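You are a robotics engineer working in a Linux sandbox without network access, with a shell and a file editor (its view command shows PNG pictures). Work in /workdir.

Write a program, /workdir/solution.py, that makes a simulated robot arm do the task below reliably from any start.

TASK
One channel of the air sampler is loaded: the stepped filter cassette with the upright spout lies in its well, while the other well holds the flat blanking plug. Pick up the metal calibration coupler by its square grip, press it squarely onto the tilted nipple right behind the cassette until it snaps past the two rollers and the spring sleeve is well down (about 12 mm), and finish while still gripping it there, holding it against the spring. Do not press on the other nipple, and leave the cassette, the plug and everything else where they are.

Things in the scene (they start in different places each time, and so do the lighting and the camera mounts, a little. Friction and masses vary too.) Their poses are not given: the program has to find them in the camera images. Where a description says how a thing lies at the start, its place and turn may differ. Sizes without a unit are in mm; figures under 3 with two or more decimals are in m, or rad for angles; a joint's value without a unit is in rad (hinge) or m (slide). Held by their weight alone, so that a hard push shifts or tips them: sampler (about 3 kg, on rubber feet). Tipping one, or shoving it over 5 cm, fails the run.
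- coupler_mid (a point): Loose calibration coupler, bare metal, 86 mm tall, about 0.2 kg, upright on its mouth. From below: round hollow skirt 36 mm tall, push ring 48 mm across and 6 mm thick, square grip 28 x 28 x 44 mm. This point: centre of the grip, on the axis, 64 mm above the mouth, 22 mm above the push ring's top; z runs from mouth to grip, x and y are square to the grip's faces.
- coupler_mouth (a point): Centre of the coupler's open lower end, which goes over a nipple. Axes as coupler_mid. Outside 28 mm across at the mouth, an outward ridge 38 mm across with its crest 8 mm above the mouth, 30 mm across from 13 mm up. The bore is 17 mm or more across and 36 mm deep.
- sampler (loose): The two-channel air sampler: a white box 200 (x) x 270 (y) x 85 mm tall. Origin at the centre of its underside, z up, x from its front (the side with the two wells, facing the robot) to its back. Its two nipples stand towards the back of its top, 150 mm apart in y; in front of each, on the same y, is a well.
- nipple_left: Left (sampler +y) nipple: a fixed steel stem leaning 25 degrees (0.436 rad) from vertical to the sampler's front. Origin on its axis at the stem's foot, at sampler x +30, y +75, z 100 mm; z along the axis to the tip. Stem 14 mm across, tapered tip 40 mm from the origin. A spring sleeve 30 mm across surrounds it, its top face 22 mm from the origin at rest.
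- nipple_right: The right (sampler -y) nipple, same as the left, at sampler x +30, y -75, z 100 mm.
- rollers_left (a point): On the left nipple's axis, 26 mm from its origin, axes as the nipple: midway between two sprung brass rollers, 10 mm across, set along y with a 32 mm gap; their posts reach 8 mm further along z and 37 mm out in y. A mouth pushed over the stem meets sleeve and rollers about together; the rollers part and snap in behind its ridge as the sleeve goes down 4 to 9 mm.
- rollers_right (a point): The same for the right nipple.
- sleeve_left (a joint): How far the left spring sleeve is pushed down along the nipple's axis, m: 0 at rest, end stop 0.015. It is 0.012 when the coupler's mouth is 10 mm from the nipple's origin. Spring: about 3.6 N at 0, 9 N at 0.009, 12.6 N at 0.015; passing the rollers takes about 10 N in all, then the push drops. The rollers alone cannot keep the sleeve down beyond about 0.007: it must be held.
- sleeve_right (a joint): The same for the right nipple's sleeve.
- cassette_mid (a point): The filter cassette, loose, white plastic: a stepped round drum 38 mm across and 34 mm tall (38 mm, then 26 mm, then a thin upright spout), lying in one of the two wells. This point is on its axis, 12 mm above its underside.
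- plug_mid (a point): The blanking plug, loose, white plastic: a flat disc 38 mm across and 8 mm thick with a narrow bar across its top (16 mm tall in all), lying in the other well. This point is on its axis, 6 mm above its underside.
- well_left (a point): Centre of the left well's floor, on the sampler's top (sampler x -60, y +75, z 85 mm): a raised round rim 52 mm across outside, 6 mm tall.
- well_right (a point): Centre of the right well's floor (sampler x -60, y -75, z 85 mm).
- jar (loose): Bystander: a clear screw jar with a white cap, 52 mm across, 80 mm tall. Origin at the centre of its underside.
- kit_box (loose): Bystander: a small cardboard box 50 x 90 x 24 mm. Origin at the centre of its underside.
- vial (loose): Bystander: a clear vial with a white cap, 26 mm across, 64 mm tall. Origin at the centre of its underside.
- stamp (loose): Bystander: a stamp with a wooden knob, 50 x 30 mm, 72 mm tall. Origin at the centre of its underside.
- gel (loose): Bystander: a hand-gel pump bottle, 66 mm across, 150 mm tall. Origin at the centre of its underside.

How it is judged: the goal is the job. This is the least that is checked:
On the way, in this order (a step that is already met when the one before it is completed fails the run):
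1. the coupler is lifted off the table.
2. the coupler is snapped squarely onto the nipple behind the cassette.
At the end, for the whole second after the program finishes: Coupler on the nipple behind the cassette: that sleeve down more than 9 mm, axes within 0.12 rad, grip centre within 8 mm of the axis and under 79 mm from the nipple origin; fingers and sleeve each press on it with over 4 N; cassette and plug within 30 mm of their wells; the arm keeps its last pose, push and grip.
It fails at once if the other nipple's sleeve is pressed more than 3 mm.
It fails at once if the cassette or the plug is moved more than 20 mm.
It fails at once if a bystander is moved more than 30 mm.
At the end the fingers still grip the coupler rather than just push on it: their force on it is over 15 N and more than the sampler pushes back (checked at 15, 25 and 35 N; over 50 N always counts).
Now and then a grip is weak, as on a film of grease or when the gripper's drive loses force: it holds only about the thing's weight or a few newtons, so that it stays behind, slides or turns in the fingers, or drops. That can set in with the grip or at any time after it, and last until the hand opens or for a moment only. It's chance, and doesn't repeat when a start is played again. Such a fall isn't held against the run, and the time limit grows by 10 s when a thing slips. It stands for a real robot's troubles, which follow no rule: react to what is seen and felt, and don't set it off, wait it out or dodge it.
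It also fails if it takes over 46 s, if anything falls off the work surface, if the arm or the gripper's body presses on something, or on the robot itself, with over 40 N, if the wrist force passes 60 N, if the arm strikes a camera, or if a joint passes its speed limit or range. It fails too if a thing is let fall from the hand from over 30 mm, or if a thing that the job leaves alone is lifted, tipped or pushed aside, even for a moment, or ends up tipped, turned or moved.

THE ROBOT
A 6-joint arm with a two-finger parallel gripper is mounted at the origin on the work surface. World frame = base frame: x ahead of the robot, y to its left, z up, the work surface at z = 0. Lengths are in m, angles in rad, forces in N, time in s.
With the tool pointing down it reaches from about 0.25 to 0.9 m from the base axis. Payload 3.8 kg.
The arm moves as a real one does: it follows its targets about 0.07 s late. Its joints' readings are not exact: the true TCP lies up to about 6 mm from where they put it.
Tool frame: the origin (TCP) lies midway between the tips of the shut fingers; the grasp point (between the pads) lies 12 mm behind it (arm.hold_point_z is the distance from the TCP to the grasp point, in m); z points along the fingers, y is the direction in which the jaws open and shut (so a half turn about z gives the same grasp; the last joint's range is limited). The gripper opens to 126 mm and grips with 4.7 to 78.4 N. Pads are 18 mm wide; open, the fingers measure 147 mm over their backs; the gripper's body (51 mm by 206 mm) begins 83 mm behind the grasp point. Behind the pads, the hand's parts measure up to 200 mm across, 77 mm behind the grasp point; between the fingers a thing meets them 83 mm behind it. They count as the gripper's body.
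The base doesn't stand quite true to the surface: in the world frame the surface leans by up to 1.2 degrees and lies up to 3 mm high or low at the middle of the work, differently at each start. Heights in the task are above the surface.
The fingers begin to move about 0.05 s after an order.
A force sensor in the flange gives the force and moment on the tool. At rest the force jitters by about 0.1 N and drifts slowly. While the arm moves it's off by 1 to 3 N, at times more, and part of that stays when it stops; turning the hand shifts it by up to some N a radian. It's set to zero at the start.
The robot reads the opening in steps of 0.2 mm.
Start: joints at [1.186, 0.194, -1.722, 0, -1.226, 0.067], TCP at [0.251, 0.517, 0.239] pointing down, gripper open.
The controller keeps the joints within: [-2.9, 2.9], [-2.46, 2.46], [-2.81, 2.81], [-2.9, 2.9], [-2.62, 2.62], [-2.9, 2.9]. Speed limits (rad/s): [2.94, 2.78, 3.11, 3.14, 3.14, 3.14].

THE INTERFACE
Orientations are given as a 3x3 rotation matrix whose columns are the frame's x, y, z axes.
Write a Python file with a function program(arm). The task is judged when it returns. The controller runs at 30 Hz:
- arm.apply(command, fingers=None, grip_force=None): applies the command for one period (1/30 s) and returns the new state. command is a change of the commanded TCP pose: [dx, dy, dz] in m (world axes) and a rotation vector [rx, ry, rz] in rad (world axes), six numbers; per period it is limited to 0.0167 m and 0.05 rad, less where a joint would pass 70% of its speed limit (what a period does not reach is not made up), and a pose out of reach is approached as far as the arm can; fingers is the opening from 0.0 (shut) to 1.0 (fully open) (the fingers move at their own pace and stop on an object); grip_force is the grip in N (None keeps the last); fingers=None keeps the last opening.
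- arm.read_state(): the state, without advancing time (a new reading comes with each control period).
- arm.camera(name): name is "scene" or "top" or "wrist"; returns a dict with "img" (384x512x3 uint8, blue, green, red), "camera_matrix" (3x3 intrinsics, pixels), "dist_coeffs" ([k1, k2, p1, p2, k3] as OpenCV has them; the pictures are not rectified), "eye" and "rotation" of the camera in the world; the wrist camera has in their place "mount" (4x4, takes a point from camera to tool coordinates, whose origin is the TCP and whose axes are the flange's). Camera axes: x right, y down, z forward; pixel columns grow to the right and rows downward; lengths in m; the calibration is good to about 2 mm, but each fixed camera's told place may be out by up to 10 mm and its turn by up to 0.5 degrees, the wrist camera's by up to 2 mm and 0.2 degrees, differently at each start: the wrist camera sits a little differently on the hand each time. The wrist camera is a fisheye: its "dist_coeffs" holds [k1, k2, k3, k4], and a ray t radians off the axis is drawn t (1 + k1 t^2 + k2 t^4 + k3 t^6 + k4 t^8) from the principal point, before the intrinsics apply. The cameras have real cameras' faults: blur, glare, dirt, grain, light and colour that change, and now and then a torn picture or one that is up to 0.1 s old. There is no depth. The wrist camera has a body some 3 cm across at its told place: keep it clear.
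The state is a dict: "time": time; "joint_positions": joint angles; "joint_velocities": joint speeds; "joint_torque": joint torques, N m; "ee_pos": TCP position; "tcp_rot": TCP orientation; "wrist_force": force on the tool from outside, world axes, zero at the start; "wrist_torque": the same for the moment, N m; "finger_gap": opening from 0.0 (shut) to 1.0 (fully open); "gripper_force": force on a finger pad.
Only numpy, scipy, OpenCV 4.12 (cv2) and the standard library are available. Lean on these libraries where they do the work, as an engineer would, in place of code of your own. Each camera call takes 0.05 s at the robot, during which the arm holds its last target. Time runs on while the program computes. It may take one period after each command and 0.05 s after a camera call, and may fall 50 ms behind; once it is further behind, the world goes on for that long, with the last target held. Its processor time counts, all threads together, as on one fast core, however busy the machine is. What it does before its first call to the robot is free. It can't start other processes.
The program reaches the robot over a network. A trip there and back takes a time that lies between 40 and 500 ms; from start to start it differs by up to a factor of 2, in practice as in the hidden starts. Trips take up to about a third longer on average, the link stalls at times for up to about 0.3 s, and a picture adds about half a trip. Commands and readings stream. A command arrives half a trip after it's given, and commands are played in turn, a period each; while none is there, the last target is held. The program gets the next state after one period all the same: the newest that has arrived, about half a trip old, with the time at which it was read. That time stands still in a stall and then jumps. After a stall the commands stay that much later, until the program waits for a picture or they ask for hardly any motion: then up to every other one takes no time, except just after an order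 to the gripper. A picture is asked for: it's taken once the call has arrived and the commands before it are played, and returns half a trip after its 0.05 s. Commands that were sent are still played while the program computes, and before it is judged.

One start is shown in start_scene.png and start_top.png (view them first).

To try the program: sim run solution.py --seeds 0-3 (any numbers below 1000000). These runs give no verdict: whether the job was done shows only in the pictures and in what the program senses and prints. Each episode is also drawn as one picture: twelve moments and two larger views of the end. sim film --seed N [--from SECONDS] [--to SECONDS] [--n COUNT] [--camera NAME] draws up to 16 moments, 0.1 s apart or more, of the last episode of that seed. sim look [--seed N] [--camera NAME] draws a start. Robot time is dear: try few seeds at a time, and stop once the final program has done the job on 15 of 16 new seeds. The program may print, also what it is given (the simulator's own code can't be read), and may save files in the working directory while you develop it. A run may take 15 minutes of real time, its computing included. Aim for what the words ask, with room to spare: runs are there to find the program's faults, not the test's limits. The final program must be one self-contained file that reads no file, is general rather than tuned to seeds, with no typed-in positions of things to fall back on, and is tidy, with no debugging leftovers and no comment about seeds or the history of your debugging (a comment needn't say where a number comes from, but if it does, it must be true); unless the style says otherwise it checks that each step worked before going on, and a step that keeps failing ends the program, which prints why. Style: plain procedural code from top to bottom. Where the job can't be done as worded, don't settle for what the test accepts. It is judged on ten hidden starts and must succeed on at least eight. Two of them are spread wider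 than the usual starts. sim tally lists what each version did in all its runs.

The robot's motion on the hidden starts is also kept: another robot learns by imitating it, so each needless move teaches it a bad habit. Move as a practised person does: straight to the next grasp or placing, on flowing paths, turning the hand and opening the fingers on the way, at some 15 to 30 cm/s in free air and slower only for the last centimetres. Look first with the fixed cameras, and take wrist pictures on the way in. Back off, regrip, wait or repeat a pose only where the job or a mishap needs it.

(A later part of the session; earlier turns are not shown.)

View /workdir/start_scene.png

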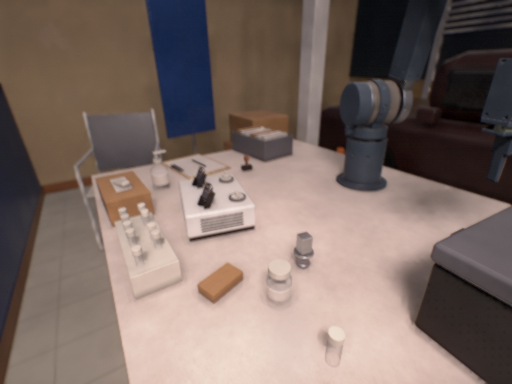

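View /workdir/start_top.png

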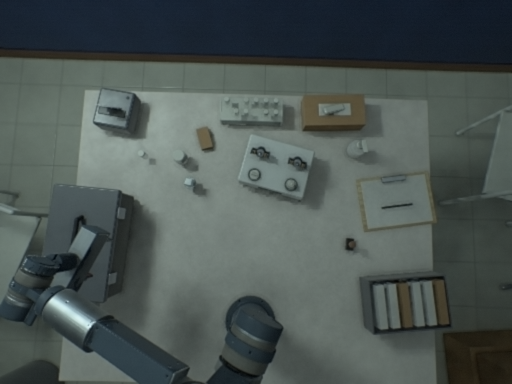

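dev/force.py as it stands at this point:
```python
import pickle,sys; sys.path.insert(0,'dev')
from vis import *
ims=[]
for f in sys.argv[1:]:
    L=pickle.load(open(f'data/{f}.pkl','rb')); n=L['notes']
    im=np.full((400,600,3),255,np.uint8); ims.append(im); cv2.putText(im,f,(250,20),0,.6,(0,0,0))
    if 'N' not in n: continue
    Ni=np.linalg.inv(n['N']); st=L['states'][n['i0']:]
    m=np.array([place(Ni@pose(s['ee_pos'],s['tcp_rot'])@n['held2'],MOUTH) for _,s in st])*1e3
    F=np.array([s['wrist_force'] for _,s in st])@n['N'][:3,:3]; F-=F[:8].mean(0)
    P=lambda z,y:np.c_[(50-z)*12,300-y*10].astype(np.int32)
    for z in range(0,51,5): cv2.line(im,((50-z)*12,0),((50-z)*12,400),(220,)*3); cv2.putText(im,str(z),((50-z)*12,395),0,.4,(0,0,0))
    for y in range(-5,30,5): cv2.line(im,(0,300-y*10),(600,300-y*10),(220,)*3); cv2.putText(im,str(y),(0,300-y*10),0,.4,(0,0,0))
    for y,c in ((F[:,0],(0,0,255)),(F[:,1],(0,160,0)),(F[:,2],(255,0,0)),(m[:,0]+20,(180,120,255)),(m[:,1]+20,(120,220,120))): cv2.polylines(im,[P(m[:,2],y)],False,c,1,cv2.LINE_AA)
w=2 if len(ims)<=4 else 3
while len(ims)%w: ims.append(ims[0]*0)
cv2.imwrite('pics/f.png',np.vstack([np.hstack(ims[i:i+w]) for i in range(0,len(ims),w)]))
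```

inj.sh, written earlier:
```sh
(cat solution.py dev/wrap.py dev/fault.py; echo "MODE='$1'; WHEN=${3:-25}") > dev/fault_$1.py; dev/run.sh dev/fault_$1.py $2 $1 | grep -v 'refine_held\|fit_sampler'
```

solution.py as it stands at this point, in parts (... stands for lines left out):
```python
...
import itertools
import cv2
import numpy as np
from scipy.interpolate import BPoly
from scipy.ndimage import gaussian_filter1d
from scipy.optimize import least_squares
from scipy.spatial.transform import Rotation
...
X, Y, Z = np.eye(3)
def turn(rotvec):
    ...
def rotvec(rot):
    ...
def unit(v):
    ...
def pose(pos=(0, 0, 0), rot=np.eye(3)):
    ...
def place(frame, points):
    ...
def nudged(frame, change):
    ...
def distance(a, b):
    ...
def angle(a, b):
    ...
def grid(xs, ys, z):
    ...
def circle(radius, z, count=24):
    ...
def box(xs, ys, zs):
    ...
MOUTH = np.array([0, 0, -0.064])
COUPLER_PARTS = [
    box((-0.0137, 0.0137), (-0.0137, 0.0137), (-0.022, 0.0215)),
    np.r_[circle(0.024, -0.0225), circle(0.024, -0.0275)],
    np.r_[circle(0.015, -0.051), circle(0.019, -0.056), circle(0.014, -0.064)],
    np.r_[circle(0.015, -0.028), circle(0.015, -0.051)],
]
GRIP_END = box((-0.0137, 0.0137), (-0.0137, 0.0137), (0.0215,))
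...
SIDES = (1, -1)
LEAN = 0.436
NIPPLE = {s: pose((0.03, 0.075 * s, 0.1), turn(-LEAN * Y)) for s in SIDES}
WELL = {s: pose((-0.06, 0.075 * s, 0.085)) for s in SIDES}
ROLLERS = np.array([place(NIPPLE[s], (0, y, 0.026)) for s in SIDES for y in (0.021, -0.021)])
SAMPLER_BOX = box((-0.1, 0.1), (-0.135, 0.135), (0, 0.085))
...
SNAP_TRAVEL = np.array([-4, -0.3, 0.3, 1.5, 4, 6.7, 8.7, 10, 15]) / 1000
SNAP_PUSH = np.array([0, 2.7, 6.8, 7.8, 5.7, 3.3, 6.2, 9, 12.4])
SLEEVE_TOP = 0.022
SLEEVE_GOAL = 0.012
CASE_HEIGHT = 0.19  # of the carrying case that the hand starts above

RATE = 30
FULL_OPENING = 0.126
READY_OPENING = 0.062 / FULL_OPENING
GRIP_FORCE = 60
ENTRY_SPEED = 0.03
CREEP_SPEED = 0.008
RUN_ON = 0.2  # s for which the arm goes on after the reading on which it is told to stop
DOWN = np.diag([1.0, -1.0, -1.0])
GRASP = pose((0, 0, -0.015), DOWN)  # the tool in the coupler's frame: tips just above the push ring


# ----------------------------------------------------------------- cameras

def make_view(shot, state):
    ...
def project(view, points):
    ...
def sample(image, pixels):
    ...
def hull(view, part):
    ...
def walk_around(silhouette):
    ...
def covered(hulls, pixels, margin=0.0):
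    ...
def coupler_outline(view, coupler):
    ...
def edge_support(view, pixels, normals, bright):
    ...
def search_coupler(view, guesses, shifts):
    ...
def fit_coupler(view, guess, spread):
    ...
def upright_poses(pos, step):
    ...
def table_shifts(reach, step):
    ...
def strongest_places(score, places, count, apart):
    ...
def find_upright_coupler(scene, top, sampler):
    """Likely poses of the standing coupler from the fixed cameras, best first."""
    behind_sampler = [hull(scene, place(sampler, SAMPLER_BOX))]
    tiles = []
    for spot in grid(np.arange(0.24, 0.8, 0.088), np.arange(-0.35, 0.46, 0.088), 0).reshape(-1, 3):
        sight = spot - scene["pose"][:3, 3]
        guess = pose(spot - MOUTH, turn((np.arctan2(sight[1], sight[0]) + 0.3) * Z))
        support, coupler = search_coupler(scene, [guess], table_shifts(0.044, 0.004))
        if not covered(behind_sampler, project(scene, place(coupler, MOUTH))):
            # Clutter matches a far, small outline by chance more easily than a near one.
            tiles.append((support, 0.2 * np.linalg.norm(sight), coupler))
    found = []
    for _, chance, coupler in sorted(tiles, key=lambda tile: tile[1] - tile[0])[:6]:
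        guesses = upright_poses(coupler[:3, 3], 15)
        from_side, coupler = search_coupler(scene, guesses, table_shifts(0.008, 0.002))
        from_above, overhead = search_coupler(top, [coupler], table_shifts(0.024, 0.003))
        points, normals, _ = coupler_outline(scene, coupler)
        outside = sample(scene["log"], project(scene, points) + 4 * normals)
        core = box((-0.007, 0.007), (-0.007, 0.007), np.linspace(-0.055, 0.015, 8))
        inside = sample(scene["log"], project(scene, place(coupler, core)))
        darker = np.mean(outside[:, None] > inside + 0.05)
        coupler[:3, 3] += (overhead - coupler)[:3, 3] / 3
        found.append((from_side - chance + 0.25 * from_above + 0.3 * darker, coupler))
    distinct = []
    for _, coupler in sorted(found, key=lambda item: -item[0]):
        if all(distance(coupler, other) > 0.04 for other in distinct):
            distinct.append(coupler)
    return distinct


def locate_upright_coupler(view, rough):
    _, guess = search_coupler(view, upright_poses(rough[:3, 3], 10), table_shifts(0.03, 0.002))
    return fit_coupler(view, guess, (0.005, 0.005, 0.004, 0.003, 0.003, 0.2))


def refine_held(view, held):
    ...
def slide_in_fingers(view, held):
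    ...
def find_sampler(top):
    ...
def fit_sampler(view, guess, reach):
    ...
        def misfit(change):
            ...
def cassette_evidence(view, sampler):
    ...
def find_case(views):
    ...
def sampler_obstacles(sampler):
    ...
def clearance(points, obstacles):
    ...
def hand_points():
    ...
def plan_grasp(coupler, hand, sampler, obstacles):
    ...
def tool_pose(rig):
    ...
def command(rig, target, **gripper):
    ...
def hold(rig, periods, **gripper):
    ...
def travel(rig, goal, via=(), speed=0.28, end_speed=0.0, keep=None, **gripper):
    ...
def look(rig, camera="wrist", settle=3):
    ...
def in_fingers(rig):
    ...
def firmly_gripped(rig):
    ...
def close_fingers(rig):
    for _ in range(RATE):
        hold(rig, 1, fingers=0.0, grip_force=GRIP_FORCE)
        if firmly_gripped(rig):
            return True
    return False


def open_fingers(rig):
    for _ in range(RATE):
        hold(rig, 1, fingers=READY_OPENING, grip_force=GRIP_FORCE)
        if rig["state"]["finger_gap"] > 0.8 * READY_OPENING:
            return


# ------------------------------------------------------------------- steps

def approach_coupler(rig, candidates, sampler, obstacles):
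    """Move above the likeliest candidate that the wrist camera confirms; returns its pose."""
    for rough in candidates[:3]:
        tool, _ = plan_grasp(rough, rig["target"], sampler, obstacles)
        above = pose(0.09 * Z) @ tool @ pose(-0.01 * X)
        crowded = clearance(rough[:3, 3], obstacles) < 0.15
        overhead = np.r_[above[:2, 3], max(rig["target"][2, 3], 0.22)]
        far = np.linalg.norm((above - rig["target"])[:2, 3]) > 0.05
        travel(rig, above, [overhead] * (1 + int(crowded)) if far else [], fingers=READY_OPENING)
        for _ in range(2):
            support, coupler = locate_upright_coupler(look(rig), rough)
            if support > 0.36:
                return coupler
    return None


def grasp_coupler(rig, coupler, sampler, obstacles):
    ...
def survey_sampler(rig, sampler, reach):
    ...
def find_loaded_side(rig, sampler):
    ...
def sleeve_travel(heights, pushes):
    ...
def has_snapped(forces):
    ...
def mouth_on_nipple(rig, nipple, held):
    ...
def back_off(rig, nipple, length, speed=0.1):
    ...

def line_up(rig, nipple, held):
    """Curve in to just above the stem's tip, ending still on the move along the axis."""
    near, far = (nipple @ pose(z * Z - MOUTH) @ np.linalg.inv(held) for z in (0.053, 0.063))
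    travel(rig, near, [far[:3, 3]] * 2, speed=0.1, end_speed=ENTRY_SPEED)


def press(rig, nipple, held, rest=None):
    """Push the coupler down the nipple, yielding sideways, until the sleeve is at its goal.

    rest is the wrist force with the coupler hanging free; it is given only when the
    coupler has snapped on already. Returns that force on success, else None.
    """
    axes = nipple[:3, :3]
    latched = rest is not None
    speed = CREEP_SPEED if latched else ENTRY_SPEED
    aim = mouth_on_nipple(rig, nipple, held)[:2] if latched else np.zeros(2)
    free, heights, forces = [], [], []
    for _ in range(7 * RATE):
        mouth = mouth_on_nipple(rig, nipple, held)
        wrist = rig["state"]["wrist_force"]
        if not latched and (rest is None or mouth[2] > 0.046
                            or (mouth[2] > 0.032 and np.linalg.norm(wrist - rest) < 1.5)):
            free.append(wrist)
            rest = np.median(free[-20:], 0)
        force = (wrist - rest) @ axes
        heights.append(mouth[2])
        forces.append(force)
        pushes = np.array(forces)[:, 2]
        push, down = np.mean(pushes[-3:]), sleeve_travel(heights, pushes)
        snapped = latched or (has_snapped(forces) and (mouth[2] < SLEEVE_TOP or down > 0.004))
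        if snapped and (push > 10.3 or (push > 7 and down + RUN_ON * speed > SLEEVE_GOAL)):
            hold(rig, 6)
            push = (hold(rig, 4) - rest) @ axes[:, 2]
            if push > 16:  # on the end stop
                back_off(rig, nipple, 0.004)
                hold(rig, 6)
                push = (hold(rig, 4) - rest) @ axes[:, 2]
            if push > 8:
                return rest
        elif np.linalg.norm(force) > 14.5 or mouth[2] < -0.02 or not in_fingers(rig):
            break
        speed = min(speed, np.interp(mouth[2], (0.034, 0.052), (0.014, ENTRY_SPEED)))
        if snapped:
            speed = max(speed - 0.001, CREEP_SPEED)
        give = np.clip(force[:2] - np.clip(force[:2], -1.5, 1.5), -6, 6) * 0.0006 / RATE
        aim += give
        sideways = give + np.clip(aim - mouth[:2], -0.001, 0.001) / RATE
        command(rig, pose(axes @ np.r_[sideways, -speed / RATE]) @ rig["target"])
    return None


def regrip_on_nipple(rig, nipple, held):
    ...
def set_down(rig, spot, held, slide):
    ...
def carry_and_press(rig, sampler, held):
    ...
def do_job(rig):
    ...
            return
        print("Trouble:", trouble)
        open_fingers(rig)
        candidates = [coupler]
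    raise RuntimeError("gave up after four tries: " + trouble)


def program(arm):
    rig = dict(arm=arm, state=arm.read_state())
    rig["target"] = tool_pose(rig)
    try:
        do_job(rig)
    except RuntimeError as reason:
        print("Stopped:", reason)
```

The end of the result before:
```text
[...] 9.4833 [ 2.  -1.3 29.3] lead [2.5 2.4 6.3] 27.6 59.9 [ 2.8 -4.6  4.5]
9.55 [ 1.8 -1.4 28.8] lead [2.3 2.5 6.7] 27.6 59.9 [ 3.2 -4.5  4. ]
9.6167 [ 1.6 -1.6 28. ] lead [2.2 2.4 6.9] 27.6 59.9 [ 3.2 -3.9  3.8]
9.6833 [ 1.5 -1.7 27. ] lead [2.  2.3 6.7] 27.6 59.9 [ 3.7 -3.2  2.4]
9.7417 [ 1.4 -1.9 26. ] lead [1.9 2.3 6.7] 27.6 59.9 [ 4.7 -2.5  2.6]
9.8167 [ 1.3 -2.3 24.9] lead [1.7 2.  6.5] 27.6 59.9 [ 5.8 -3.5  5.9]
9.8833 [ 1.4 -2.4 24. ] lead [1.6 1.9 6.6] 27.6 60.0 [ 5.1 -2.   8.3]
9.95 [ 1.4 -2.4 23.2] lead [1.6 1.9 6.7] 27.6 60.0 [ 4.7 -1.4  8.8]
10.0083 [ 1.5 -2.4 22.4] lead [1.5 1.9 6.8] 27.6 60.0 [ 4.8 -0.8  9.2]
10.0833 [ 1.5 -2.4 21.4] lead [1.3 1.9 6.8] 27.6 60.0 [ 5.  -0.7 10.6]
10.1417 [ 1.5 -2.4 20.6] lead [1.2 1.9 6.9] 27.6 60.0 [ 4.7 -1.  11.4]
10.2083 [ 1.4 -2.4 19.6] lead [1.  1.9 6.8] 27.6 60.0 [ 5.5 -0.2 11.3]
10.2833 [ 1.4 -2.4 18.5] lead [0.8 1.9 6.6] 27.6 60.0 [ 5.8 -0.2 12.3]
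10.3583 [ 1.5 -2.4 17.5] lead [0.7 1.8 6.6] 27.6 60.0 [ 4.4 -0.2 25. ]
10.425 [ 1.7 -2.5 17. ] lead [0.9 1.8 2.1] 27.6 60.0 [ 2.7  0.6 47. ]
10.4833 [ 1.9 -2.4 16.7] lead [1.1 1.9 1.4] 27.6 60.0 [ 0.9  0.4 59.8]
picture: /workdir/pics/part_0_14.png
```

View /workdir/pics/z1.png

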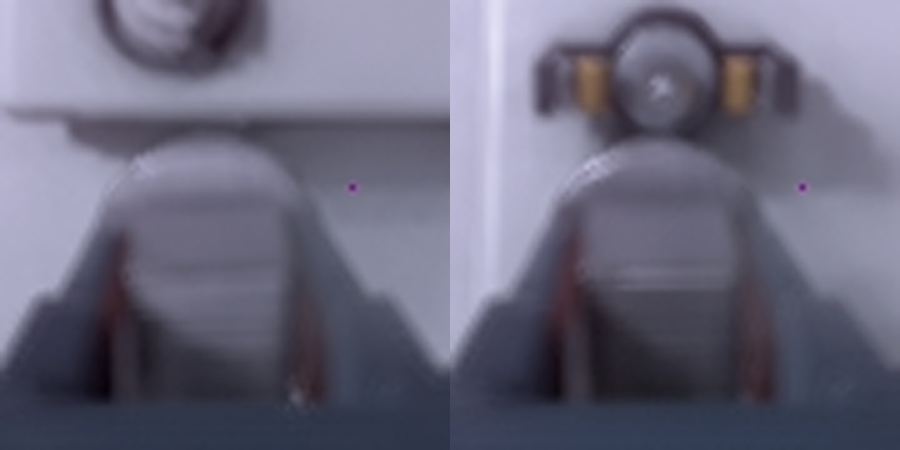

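```bash
cd /workdir; python3 - <<'E'
import pickle,numpy as np,cv2,glob
from solution import *
np.set_printoptions(precision=1,suppress=True,linewidth=200)
L=pickle.load(open('data/slide15.pkl','rb'))
for c in L['calls']:
    if c[0]=='fit_sampler': print(c[3][:3,3]*1e3,np.degrees(rotvec(c[3][:3,:3])))
    if c[0]=='refine_held': print(c[3][:3,3]*1e3)
for _,_,s in L['shots']: print(s['time'],s['ee_pos']*1e3,abs(s['joint_velocities']).max())
for _,s in L['states']:
    if 6.3<s['time']<7.6: print(s['time'],s['ee_pos']*1e3,round(abs(s['joint_velocities']).max(),3),s['finger_gap']*126)
cv2.imwrite('pics/z1.png',np.hstack([cv2.resize(s['img'][60:260,170:420],None,fx=3,fy=3) for _,s,_ in L['shots'][4:6]]))
for f in sorted(glob.glob('data/[cd][0-9]*')):
    L=pickle.load(open(f,'rb')); t=np.array([s['time'] for _,s in L['states']]); P=np.array([s['ee_pos'] for _,s in L['states']])
    print(f,[(round(s['time']-t[t<s['time']][-1],2).item(),round(1e3*np.linalg.norm(s['ee_pos']-P[t<s['time']][-1]),1).item(),round(1e3*np.linalg.norm(s['ee_pos']-P[t>s['time']][0]),1).item()) for _,_,s in L['shots'][3:]])
E
```

View /workdir/pics/z1.png

View /workdir/pics/part_0_14.png

```text
[587.4 -90.5  -8.1] [  0.1  -0.  -16.1]
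[ -0.8  -0.1 -14.3]
[586.5 -89.9  -8.8] [  0.1  -0.  -16.2]
[ -0.8  -0.1 -14.3]
0.125 [250.7 516.6 237.4] 0.0029599545091920504
0.2833 [250.7 516.6 237.4] 0.0017754508172910634
0.425 [250.7 516.6 237.4] 0.003364109508693074
2.475 [361.4 283.9 140.8] 0.004998340460382716
6.125 [480.8   4.8 211.5] 0.021954232441963203
7.3333 [569.5  -6.7 195.4] 0.0041611408427707245
6.3333 [482.4   5.1 211.2] 0.053 27.77772669625872
6.35 [482.7   5.1 211.2] 0.072 27.77772669625872
6.4083 [485.2   5.5 211. ] 0.207 27.77772669625872
6.4333 [487.3   5.2 211.1] 0.289 27.77772669625872
6.4667 [491.5   4.4 211.4] 0.409 27.77772669625872
6.5083 [498.6   3.4 211.9] 0.559 27.77772669625872
6.5333 [503.9   2.9 212.1] 0.654 27.77772669625872
6.5667 [511.5   1.9 212.1] 0.758 27.77772669625872
6.5667 [511.5   1.9 212.1] 0.758 27.77772669625872
6.5667 [511.5   1.9 212.1] 0.758 27.77772669625872
6.5667 [511.5   1.9 212.1] 0.758 27.77772669625872
6.5667 [511.5   1.9 212.1] 0.758 27.77772669625872
6.5667 [511.5   1.9 212.1] 0.758 27.77772669625872
6.5667 [511.5   1.9 212.1] 0.758 27.77772669625872
6.5667 [511.5   1.9 212.1] 0.758 27.77772669625872
6.825 [543.1  -3.3 200.3] 0.029 27.77772669625872
6.8667 [543.4  -3.2 200.3] 0.017 27.77772669625872
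6.9 [544.   -3.2 200.5] 0.17 27.77772669625872
6.925 [546.2  -3.5 201.2] 0.397 27.77772669625872
6.9583 [551.5  -4.1 202.4] 0.593 27.996448953709578
7.3917 [569.5  -6.6 195.4] 0.004 27.559004438807865
7.4167 [569.5  -6.5 195.4] 0.003 27.559004438807865
7.4583 [569.5  -6.5 195.4] 0.006 27.559004438807865
7.4833 [569.4  -6.5 195.3] 0.012 27.559004438807865
7.525 [569.2  -6.5 195. ] 0.008 27.559004438807865
7.5417 [569.1  -6.5 195. ] 0.009 27.559004438807865
7.575 [569.   -6.5 194.9] 0.002 27.559004438807865
data/c4.pkl [(0.14, 1.5, 0.2), (0.27, 18.7, 0.5), (0.2, 1.9, 0.4)]
data/c5.pkl [(0.17, 2.6, 0.2), (0.13, 2.1, 1.1), (0.14, 1.7, 1.0)]
data/c6.pkl [(0.33, 15.0, 1.2), (0.15, 1.4, 0.6), (0.14, 0.9, 0.1)]
data/c7.pkl [(0.22, 7.4, 0.1), (0.19, 0.8, 0.1), (0.19, 1.6, 0.6)]
data/c8.pkl [(0.34, 1.6, 0.6), (0.18, 0.9, 0.5), (0.17, 1.2, 0.3)]
data/c9.pkl [(0.18, 1.3, 0.2), (0.16, 0.6, 0.1), (0.18, 2.9, 1.3)]
data/d10.pkl [(0.2, 7.0, 0.3), (0.32, 24.6, 0.4), (0.17, 1.0, 0.0)]
data/d11.pkl [(0.16, 0.8, 1.1), (0.2, 6.1, 1.0), (0.16, 0.7, 0.1), (0.22, 3.2, 0.1)]
data/d12.pkl [(0.18, 1.1, 0.4), (0.2, 3.3, 0.2), (0.2, 2.1, 0.0)]
data/d13.pkl [(0.13, 0.7, 0.8), (0.12, 1.3, 0.3), (0.17, 3.0, 0.2)]
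data/d8.pkl [(0.39, 2.7, 0.6), (0.17, 1.0, 0.1), (0.21, 1.8, 0.1)]
data/d9.pkl [(0.14, 0.8, 0.2), (0.17, 0.6, 0.0), (0.19, 3.1, 0.5)]
```

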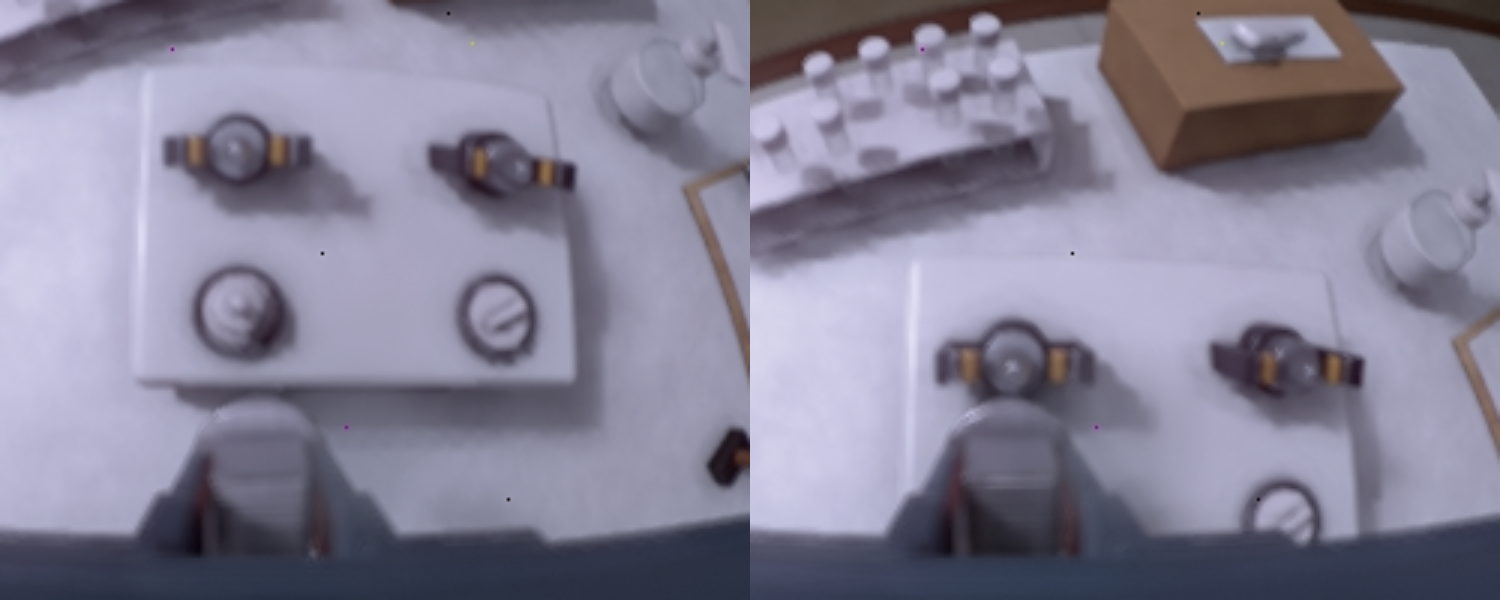

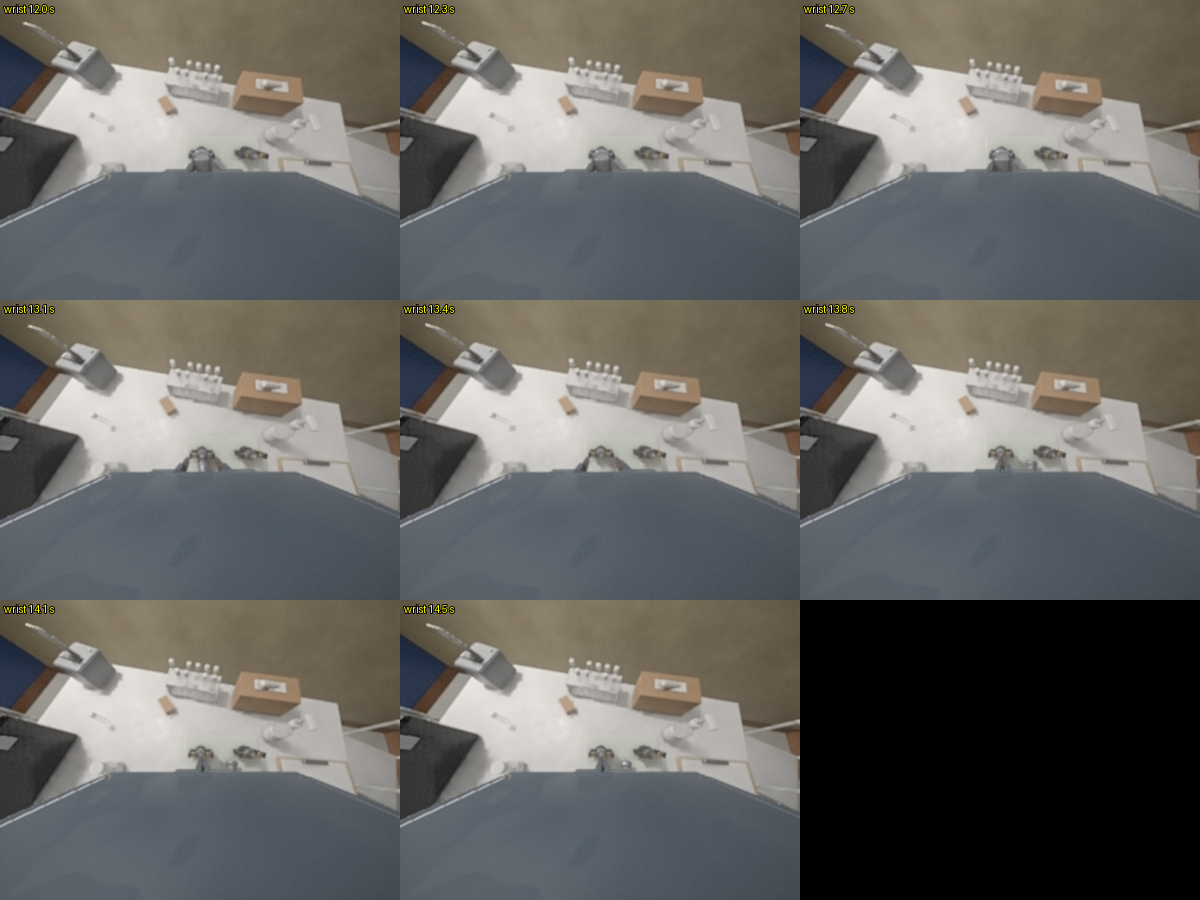

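```bash
cd /workdir; python3 - <<'E'
s=open('solution.py').read()
def rep(a,b):
    global s
    assert a in s,a
    s=s.replace(a,b)
rep('''    for _, coupler in sorted(found, key=lambda item: -item[0]):
        if all(''','''    for score, coupler in sorted(found, key=lambda item: -item[0]):
        if score > 0.5 and all(''')
rep("RUN_ON = 0.2  # s for which the arm goes on after the reading on which it is told to stop\n","LEAST_HOLDING_FORCE = 22\nDELAY = 0.2  # s from a command to the reading that shows it\n")
a=s.index("def press("); b=s.index("def program")
s=s[:a]+'''def settled_push(rig, nipple, rest):
    hold(rig, 6)
    return (hold(rig, 4) - rest) @ nipple[:3, 2]


def press(rig, nipple, held, rest=None):
    """Push the coupler down the nipple, yielding sideways, until the sleeve is at its goal.

    rest is the wrist force with the coupler hanging free; it is given only when the
    coupler has snapped on already. Returns that force on success, else None.
    """
    axes = nipple[:3, :3]
    snapped = rest is not None
    speed = CREEP_SPEED if snapped else ENTRY_SPEED
    aim = mouth_on_nipple(rig, nipple, held)[:2] if snapped else np.zeros(2)
    free, times, heights, forces = [], [], [], []
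    for _ in range(9 * RATE):
        times.append(rig["state"]["time"])
        if len(times) > 2 and times[-1] == times[-3]:  # the link has stalled: do not push blind
            hold(rig, 1)
            continue
        mouth = mouth_on_nipple(rig, nipple, held)
        wrist = rig["state"]["wrist_force"]
        if rest is None or mouth[2] > 0.05 or (mouth[2] > 0.032 and np.linalg.norm(wrist - rest) < 2):
            free.append(wrist)
            rest = np.median(free[-20:], 0)
        force = (wrist - rest) @ axes
        heights.append(mouth[2])
        forces.append(force)
        pushes = np.array(forces)[:, 2]
        push, down = np.mean(pushes[-3:]), sleeve_travel(heights, pushes)
        snapped = snapped or has_snapped(forces)
        lead = (tool_pose(rig) - rig["target"])[:3, 3] @ axes[:, 2]
        run_on = max(DELAY * speed, lead - 0.0015)

        if snapped and (push > 10.3 or (push > 7 and down + run_on > SLEEVE_GOAL)):
            push = settled_push(rig, nipple, rest)
            if push > 16:  # on the end stop
                back_off(rig, nipple, 0.004)
                push = settled_push(rig, nipple, rest)
            if push > 8:
                return rest
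        elif np.linalg.norm(force) > 14.5 or mouth[2] < -0.02 or not in_fingers(rig):
            command(rig, pose((lead + 0.003) * axes[:, 2]) @ rig["target"])
            return None

        slow = CREEP_SPEED if snapped or push > 8.7 else CONTACT_SPEED
        clear = np.linalg.norm(force) < 3 and not snapped
        speed = min(speed, np.interp(mouth[2], (0.034, 0.052), (slow, ENTRY_SPEED if clear else slow)))
        advance = speed * (1 if lead < DELAY * speed + 0.0025 else 0.4)
        give = np.clip(force[:2] - np.clip(force[:2], -1.5, 1.5), -6, 6) * 0.0006 / RATE
        aim += give
        sideways = give + np.clip(aim - mouth[:2], -0.001, 0.001) / RATE
        command(rig, pose(axes @ np.r_[sideways, -advance / RATE]) @ rig["target"])
    return None


def regrip_on_nipple(rig, nipple, held, rest):
    """Ease off until the rollers bear the spring, then take a fresh grip.

    Let go any earlier and the spring throws the coupler off the nipple.
    """
    start = mouth_on_nipple(rig, nipple, held)[2]
    pushes = []
    for _ in range(5 * RATE):
        pushes.append((rig["state"]["wrist_force"] - rest) @ nipple[:3, 2])
        if pushes[-1] < 3.5 or mouth_on_nipple(rig, nipple, held)[2] > start + 0.016:
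            break
        command(rig, pose(0.004 / RATE * nipple[:3, 2]) @ rig["target"])
    if settled_push(rig, nipple, rest) > 1.5:
        return False
    open_fingers(rig, 0.036 / FULL_OPENING)
    return close_fingers(rig)


def set_down(rig, spot, held):
    """Stand the coupler back where it came from and let go.

    It may have slid out of the fingers a way, so the table is found by touch.
    """
    lowest = spot @ np.linalg.inv(held)
    above = pose(np.clip((rig["target"] - lowest)[2, 3], 0, 0.03) * Z) @ lowest
    far = np.linalg.norm((above - rig["target"])[:2, 3]) > 0.04
    via = [np.r_[frame[:2, 3], 0.25] for frame in (rig["target"], above, above)] if far else []
    if not travel(rig, above, via, end_speed=CONTACT_SPEED, keep=in_fingers):
        return
    forces = []
    while rig["target"][2, 3] > lowest[2, 3] - 0.001:
        forces.append(rig["state"]["wrist_force"][2])
        if forces[-1] > np.median(forces) + 4:
            command(rig, pose(0.004 * Z) @ rig["target"], fingers=READY_OPENING)
            break
        command(rig, pose(-CONTACT_SPEED / RATE * Z) @ rig["target"])
    open_fingers(rig)


def carry_and_press(rig, sampler, held):
    """One try with the coupler in hand. Returns what went wrong, or None when it is done."""
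    overlook = sampler @ pose((-0.13, 0.06, 0.21), turn(-0.2 * Y) @ DOWN)
    if not travel(rig, overlook, [rig["target"][:3, 3] + 0.175 * Z] * 2, keep=firmly_gripped):
        return "the grip gave way"
    side, sampler, view = find_loaded_side(rig, sampler)
    if slide_in_fingers(view, held):
        return "the coupler slid in the fingers"
    held = refine_held(view, held)

    # A little in front of the axis, so that the coupler does not hide the rollers.
    near = sampler @ NIPPLE[side] @ pose((-0.022, 0, 0.122), DOWN)
    if not travel(rig, near, keep=firmly_gripped):
        return "the grip gave way"
    view, sampler = survey_sampler(rig, sampler, 0.008)
    if not firmly_gripped(rig) or slide_in_fingers(view, held):
        return "the coupler slid in the fingers"
    held = refine_held(view, held)

    nipple = sampler @ NIPPLE[side]
    line_up(rig, nipple, held)
    rest = press(rig, nipple, held)
    if rest is not None and rig["state"]["gripper_force"] < LEAST_HOLDING_FORCE:
        rest = press(rig, nipple, held, rest) if regrip_on_nipple(rig, nipple, held, rest) else None
    mouth = mouth_on_nipple(rig, nipple, held)
    if rest is None:
        trouble = "the coupler did not snap on"
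    elif not in_fingers(rig) or rig["state"]["gripper_force"] < LEAST_HOLDING_FORCE:
        trouble = "the grip gave way"
    elif np.linalg.norm(mouth[:2]) > 0.006:
        trouble = "the coupler sits askew"
    else:
        return None
    back_off(rig, nipple, 0.085 - mouth[2])
    return trouble


def do_job(rig):
    for _ in range(4):
        top, scene, wrist = (look(rig, name, settle=0) for name in ("top", "scene", "wrist"))
        sampler = find_sampler(top)
        if sampler is not None:
            break
    else:
        raise RuntimeError("the sampler is not to be seen")
    obstacles = find_case([top, wrist]) + sampler_obstacles(sampler)
    candidates = find_upright_coupler(scene, top, sampler)

    for _ in range(4):
        coupler = approach_coupler(rig, candidates, sampler, obstacles)
        if coupler is None:
            top, scene = (look(rig, name, settle=0) for name in ("top", "scene"))
            candidates = find_upright_coupler(scene, top, sampler)
            coupler = approach_coupler(rig, candidates, sampler, obstacles)
        if coupler is None:
            raise RuntimeError("no standing coupler is to be seen; it may have fallen over")
        held = grasp_coupler(rig, coupler, sampler, obstacles)
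        if held is None:
            trouble = "the grasp failed"
        else:
            spot = tool_pose(rig) @ held
            trouble = carry_and_press(rig, sampler, held)
            if trouble is None:
                print("The coupler is snapped on and held against the spring.")
                return
            if in_fingers(rig):
                set_down(rig, spot, held)
        print("Trouble:", trouble)
        candidates = [coupler]
    raise RuntimeError("gave up after four tries: " + trouble)


'''+s[b:]
rep("    pushes = []\n    for _ in range(5 * RATE):\n        pushes.append((rig[\"state\"][\"wrist_force\"] - rest) @ nipple[:3, 2])\n        if pushes[-1] <","    for _ in range(5 * RATE):\n        push = (rig[\"state\"][\"wrist_force\"] - rest) @ nipple[:3, 2]\n        if push <")
rep("CREEP_SPEED = 0.008","CONTACT_SPEED = 0.014\nCREEP_SPEED = 0.008")
rep('''def open_fingers(rig):
    for _ in range(RATE):
        hold(rig, 1, fingers=READY_OPENING, grip_force=GRIP_FORCE)
        if rig["state"]["finger_gap"] > 0.8 * READY_OPENING:''','''def open_fingers(rig, opening=READY_OPENING):
    for _ in range(RATE):
        hold(rig, 1, fingers=opening, grip_force=GRIP_FORCE)
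        if rig["state"]["finger_gap"] > 0.95 * opening:''')
open('solution.py','w').write(s)
E
bash dev/inj.sh press 14; bash dev/inj.sh slide 15; bash dev/inj.sh stay 7; python3 dev/force.py press14 slide15
python3 - <<'E'
import pickle,glob
from solution import *
# support of the wrist check on things that are not the coupler
for f in sorted(glob.glob('data/[cd][0-9]*')):
    L=pickle.load(open(f,'rb')); _,sh,s=L['shots'][3]; v=make_view(sh,s); c=[c for c in L['calls'] if c[0]=='locate_upright_coupler'][0][3]
    r=[locate_upright_coupler(v,pose(d)@c[1])[0] for d in table_shifts(.18,.06) if np.linalg.norm(d)>.07 and project(v,c[1][:3,3]+d)[1]<205]
    print(f,'%.2f'%c[0],np.sort(r)[-3:].round(2))
E
```

View /workdir/pics/f.png

```text
seed 14: ran (42.02 s, 0.48 s of it while the program computed)
  peaks (forces smoothed over 0.04 s; joint_speed as a share of its limit): {'wrist_N': 19.24, 'joint_speed': 0.25}
  printed:
    3.1 locate_upright_coupler (0.546, <[615.4 188.9  57.6] [-0.1  0.1 77.5]>)
    4.7 grasp_coupler <[ -0.3   0.  -15.6] [0. 0. 0.]>
    7.2 cassette_evidence 0.502
    7.2 slide_in_fingers 0.000
    8.2 slide_in_fingers 0.000
    12.2 press [-0.07  0.44 -1.98]
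    15.0 regrip_on_nipple False
    20.9 set_down None
    Trouble: the coupler did not snap on
    21.7 locate_upright_coupler (0.606, <[614.5 186.2  52.1] [-0.2  0.2 77.3]>)
    23.4 grasp_coupler <[ -0.4  -0.  -14.9] [0. 0. 0.]>
    30.0 set_down None
    Trouble: the grip gave way
    30.9 locate_upright_coupler (0.581, <[615.4 186.4  53.1] [-0.   0.  80.1]>)
    32.6 grasp_coupler <[  0.2   0.  -15.2] [0. 0. 0.]>
    35.1 cassette_evidence 0.520
    35.1 slide_in_fingers 0.000
    36.1 slide_in_fingers 0.000
    40.6 press [ 0.17  0.4  -1.73]
    The coupler is snapped on and held against the spring.
    END sleeve 11.8 mouth [-0.61  0.13  4.17] F [-2.13  0.1  10.78] grip 60
    FILE 343971062
seed 14 drawn, picture: /workdir/pics/film_40_14.png
1 run
seed 15: ran (12.46 s, 0.35 s of it while the program computed)
  peaks (forces smoothed over 0.04 s; joint_speed as a share of its limit): {'wrist_N': 13.03, 'joint_speed': 0.28}
  printed:
    2.3 locate_upright_coupler (0.497, <[364.5 282.1  67.3] [-0.  -0.1  7.5]>)
    3.9 grasp_coupler <[ -0.7   0.  -14.3] [0. 0. 0.]>
    6.0 cassette_evidence 0.679
    6.0 slide_in_fingers 0.000
    7.0 slide_in_fingers 0.000
    10.9 press [ 0.22 -1.86 -0.4 ]
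    The coupler is snapped on and held against the spring.
    END sleeve 12.7 mouth [ 1.13 -2.63 20.5 ] F [ 8.18  1.73 11.87] grip 60
    FILE 331317979
seed 15 drawn, picture: /workdir/pics/film_41_15.png
1 run
seed 7: ran (35.03 s, 0.49 s of it while the program computed)
  peaks (forces smoothed over 0.04 s; joint_speed as a share of its limit): {'wrist_N': 36.21, 'joint_speed': 0.22}
  printed:
    2.5 locate_upright_coupler (0.474, <[467.1 353.9  63.2] [-0.  -0.  33.5]>)
    4.2 grasp_coupler <[  0.    0.  -15.1] [0. 0. 0.]>
    5.2 set_down None
    Trouble: the grip gave way
    5.9 locate_upright_coupler (0.459, <[466.2 354.4  61.9] [-0.1  0.  34.7]>)
    7.5 grasp_coupler <[ -0.2   0.  -15. ] [0. 0. 0.]>
    9.6 cassette_evidence -0.799
    9.6 slide_in_fingers 0.000
    10.9 slide_in_fingers 0.000
    16.5 press None
    23.1 set_down None
    Trouble: the coupler did not snap on
    24.0 locate_upright_coupler (0.453, <[466.  354.6  60.2] [-0.1  0.  35.7]>)
    25.7 grasp_coupler <[ -0.3   0.  -14.9] [0. 0. 0.]>
    27.8 cassette_evidence -0.778
    27.8 slide_in_fingers 0.000
    29.0 slide_in_fingers 0.000
    33.6 press [-1.17 -2.13 -0.8 ]
    The coupler is snapped on and held against the spring.
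    END sleeve 12.1 mouth [-2.36 -1.54  1.47] F [-3.63  0.78 10.94] grip 60
    FILE 307044199
seed 7 drawn, picture: /workdir/pics/film_42_7.png
1 run
data/c4.pkl 0.41 [0.27 0.28 0.3 ]
data/c5.pkl 0.56 [0.32 0.33 0.33]
data/c6.pkl 0.42 [0.27 0.32 0.36]
data/c7.pkl 0.47 [0.33 0.36 0.37]
data/c8.pkl 0.47 [0.25 0.25 0.27]
data/c9.pkl 0.57 [0.34 0.35 0.36]
data/d10.pkl 0.49 [0.25 0.27 0.27]
data/d11.pkl 0.61 [0.3  0.31 0.37]
data/d12.pkl 0.49 [0.34 0.35 0.45]
data/d13.pkl 0.49 [0.3  0.38 0.42]
data/d8.pkl 0.47 [0.25 0.27 0.28]
data/d9.pkl 0.56 [0.33 0.34 0.37]
```

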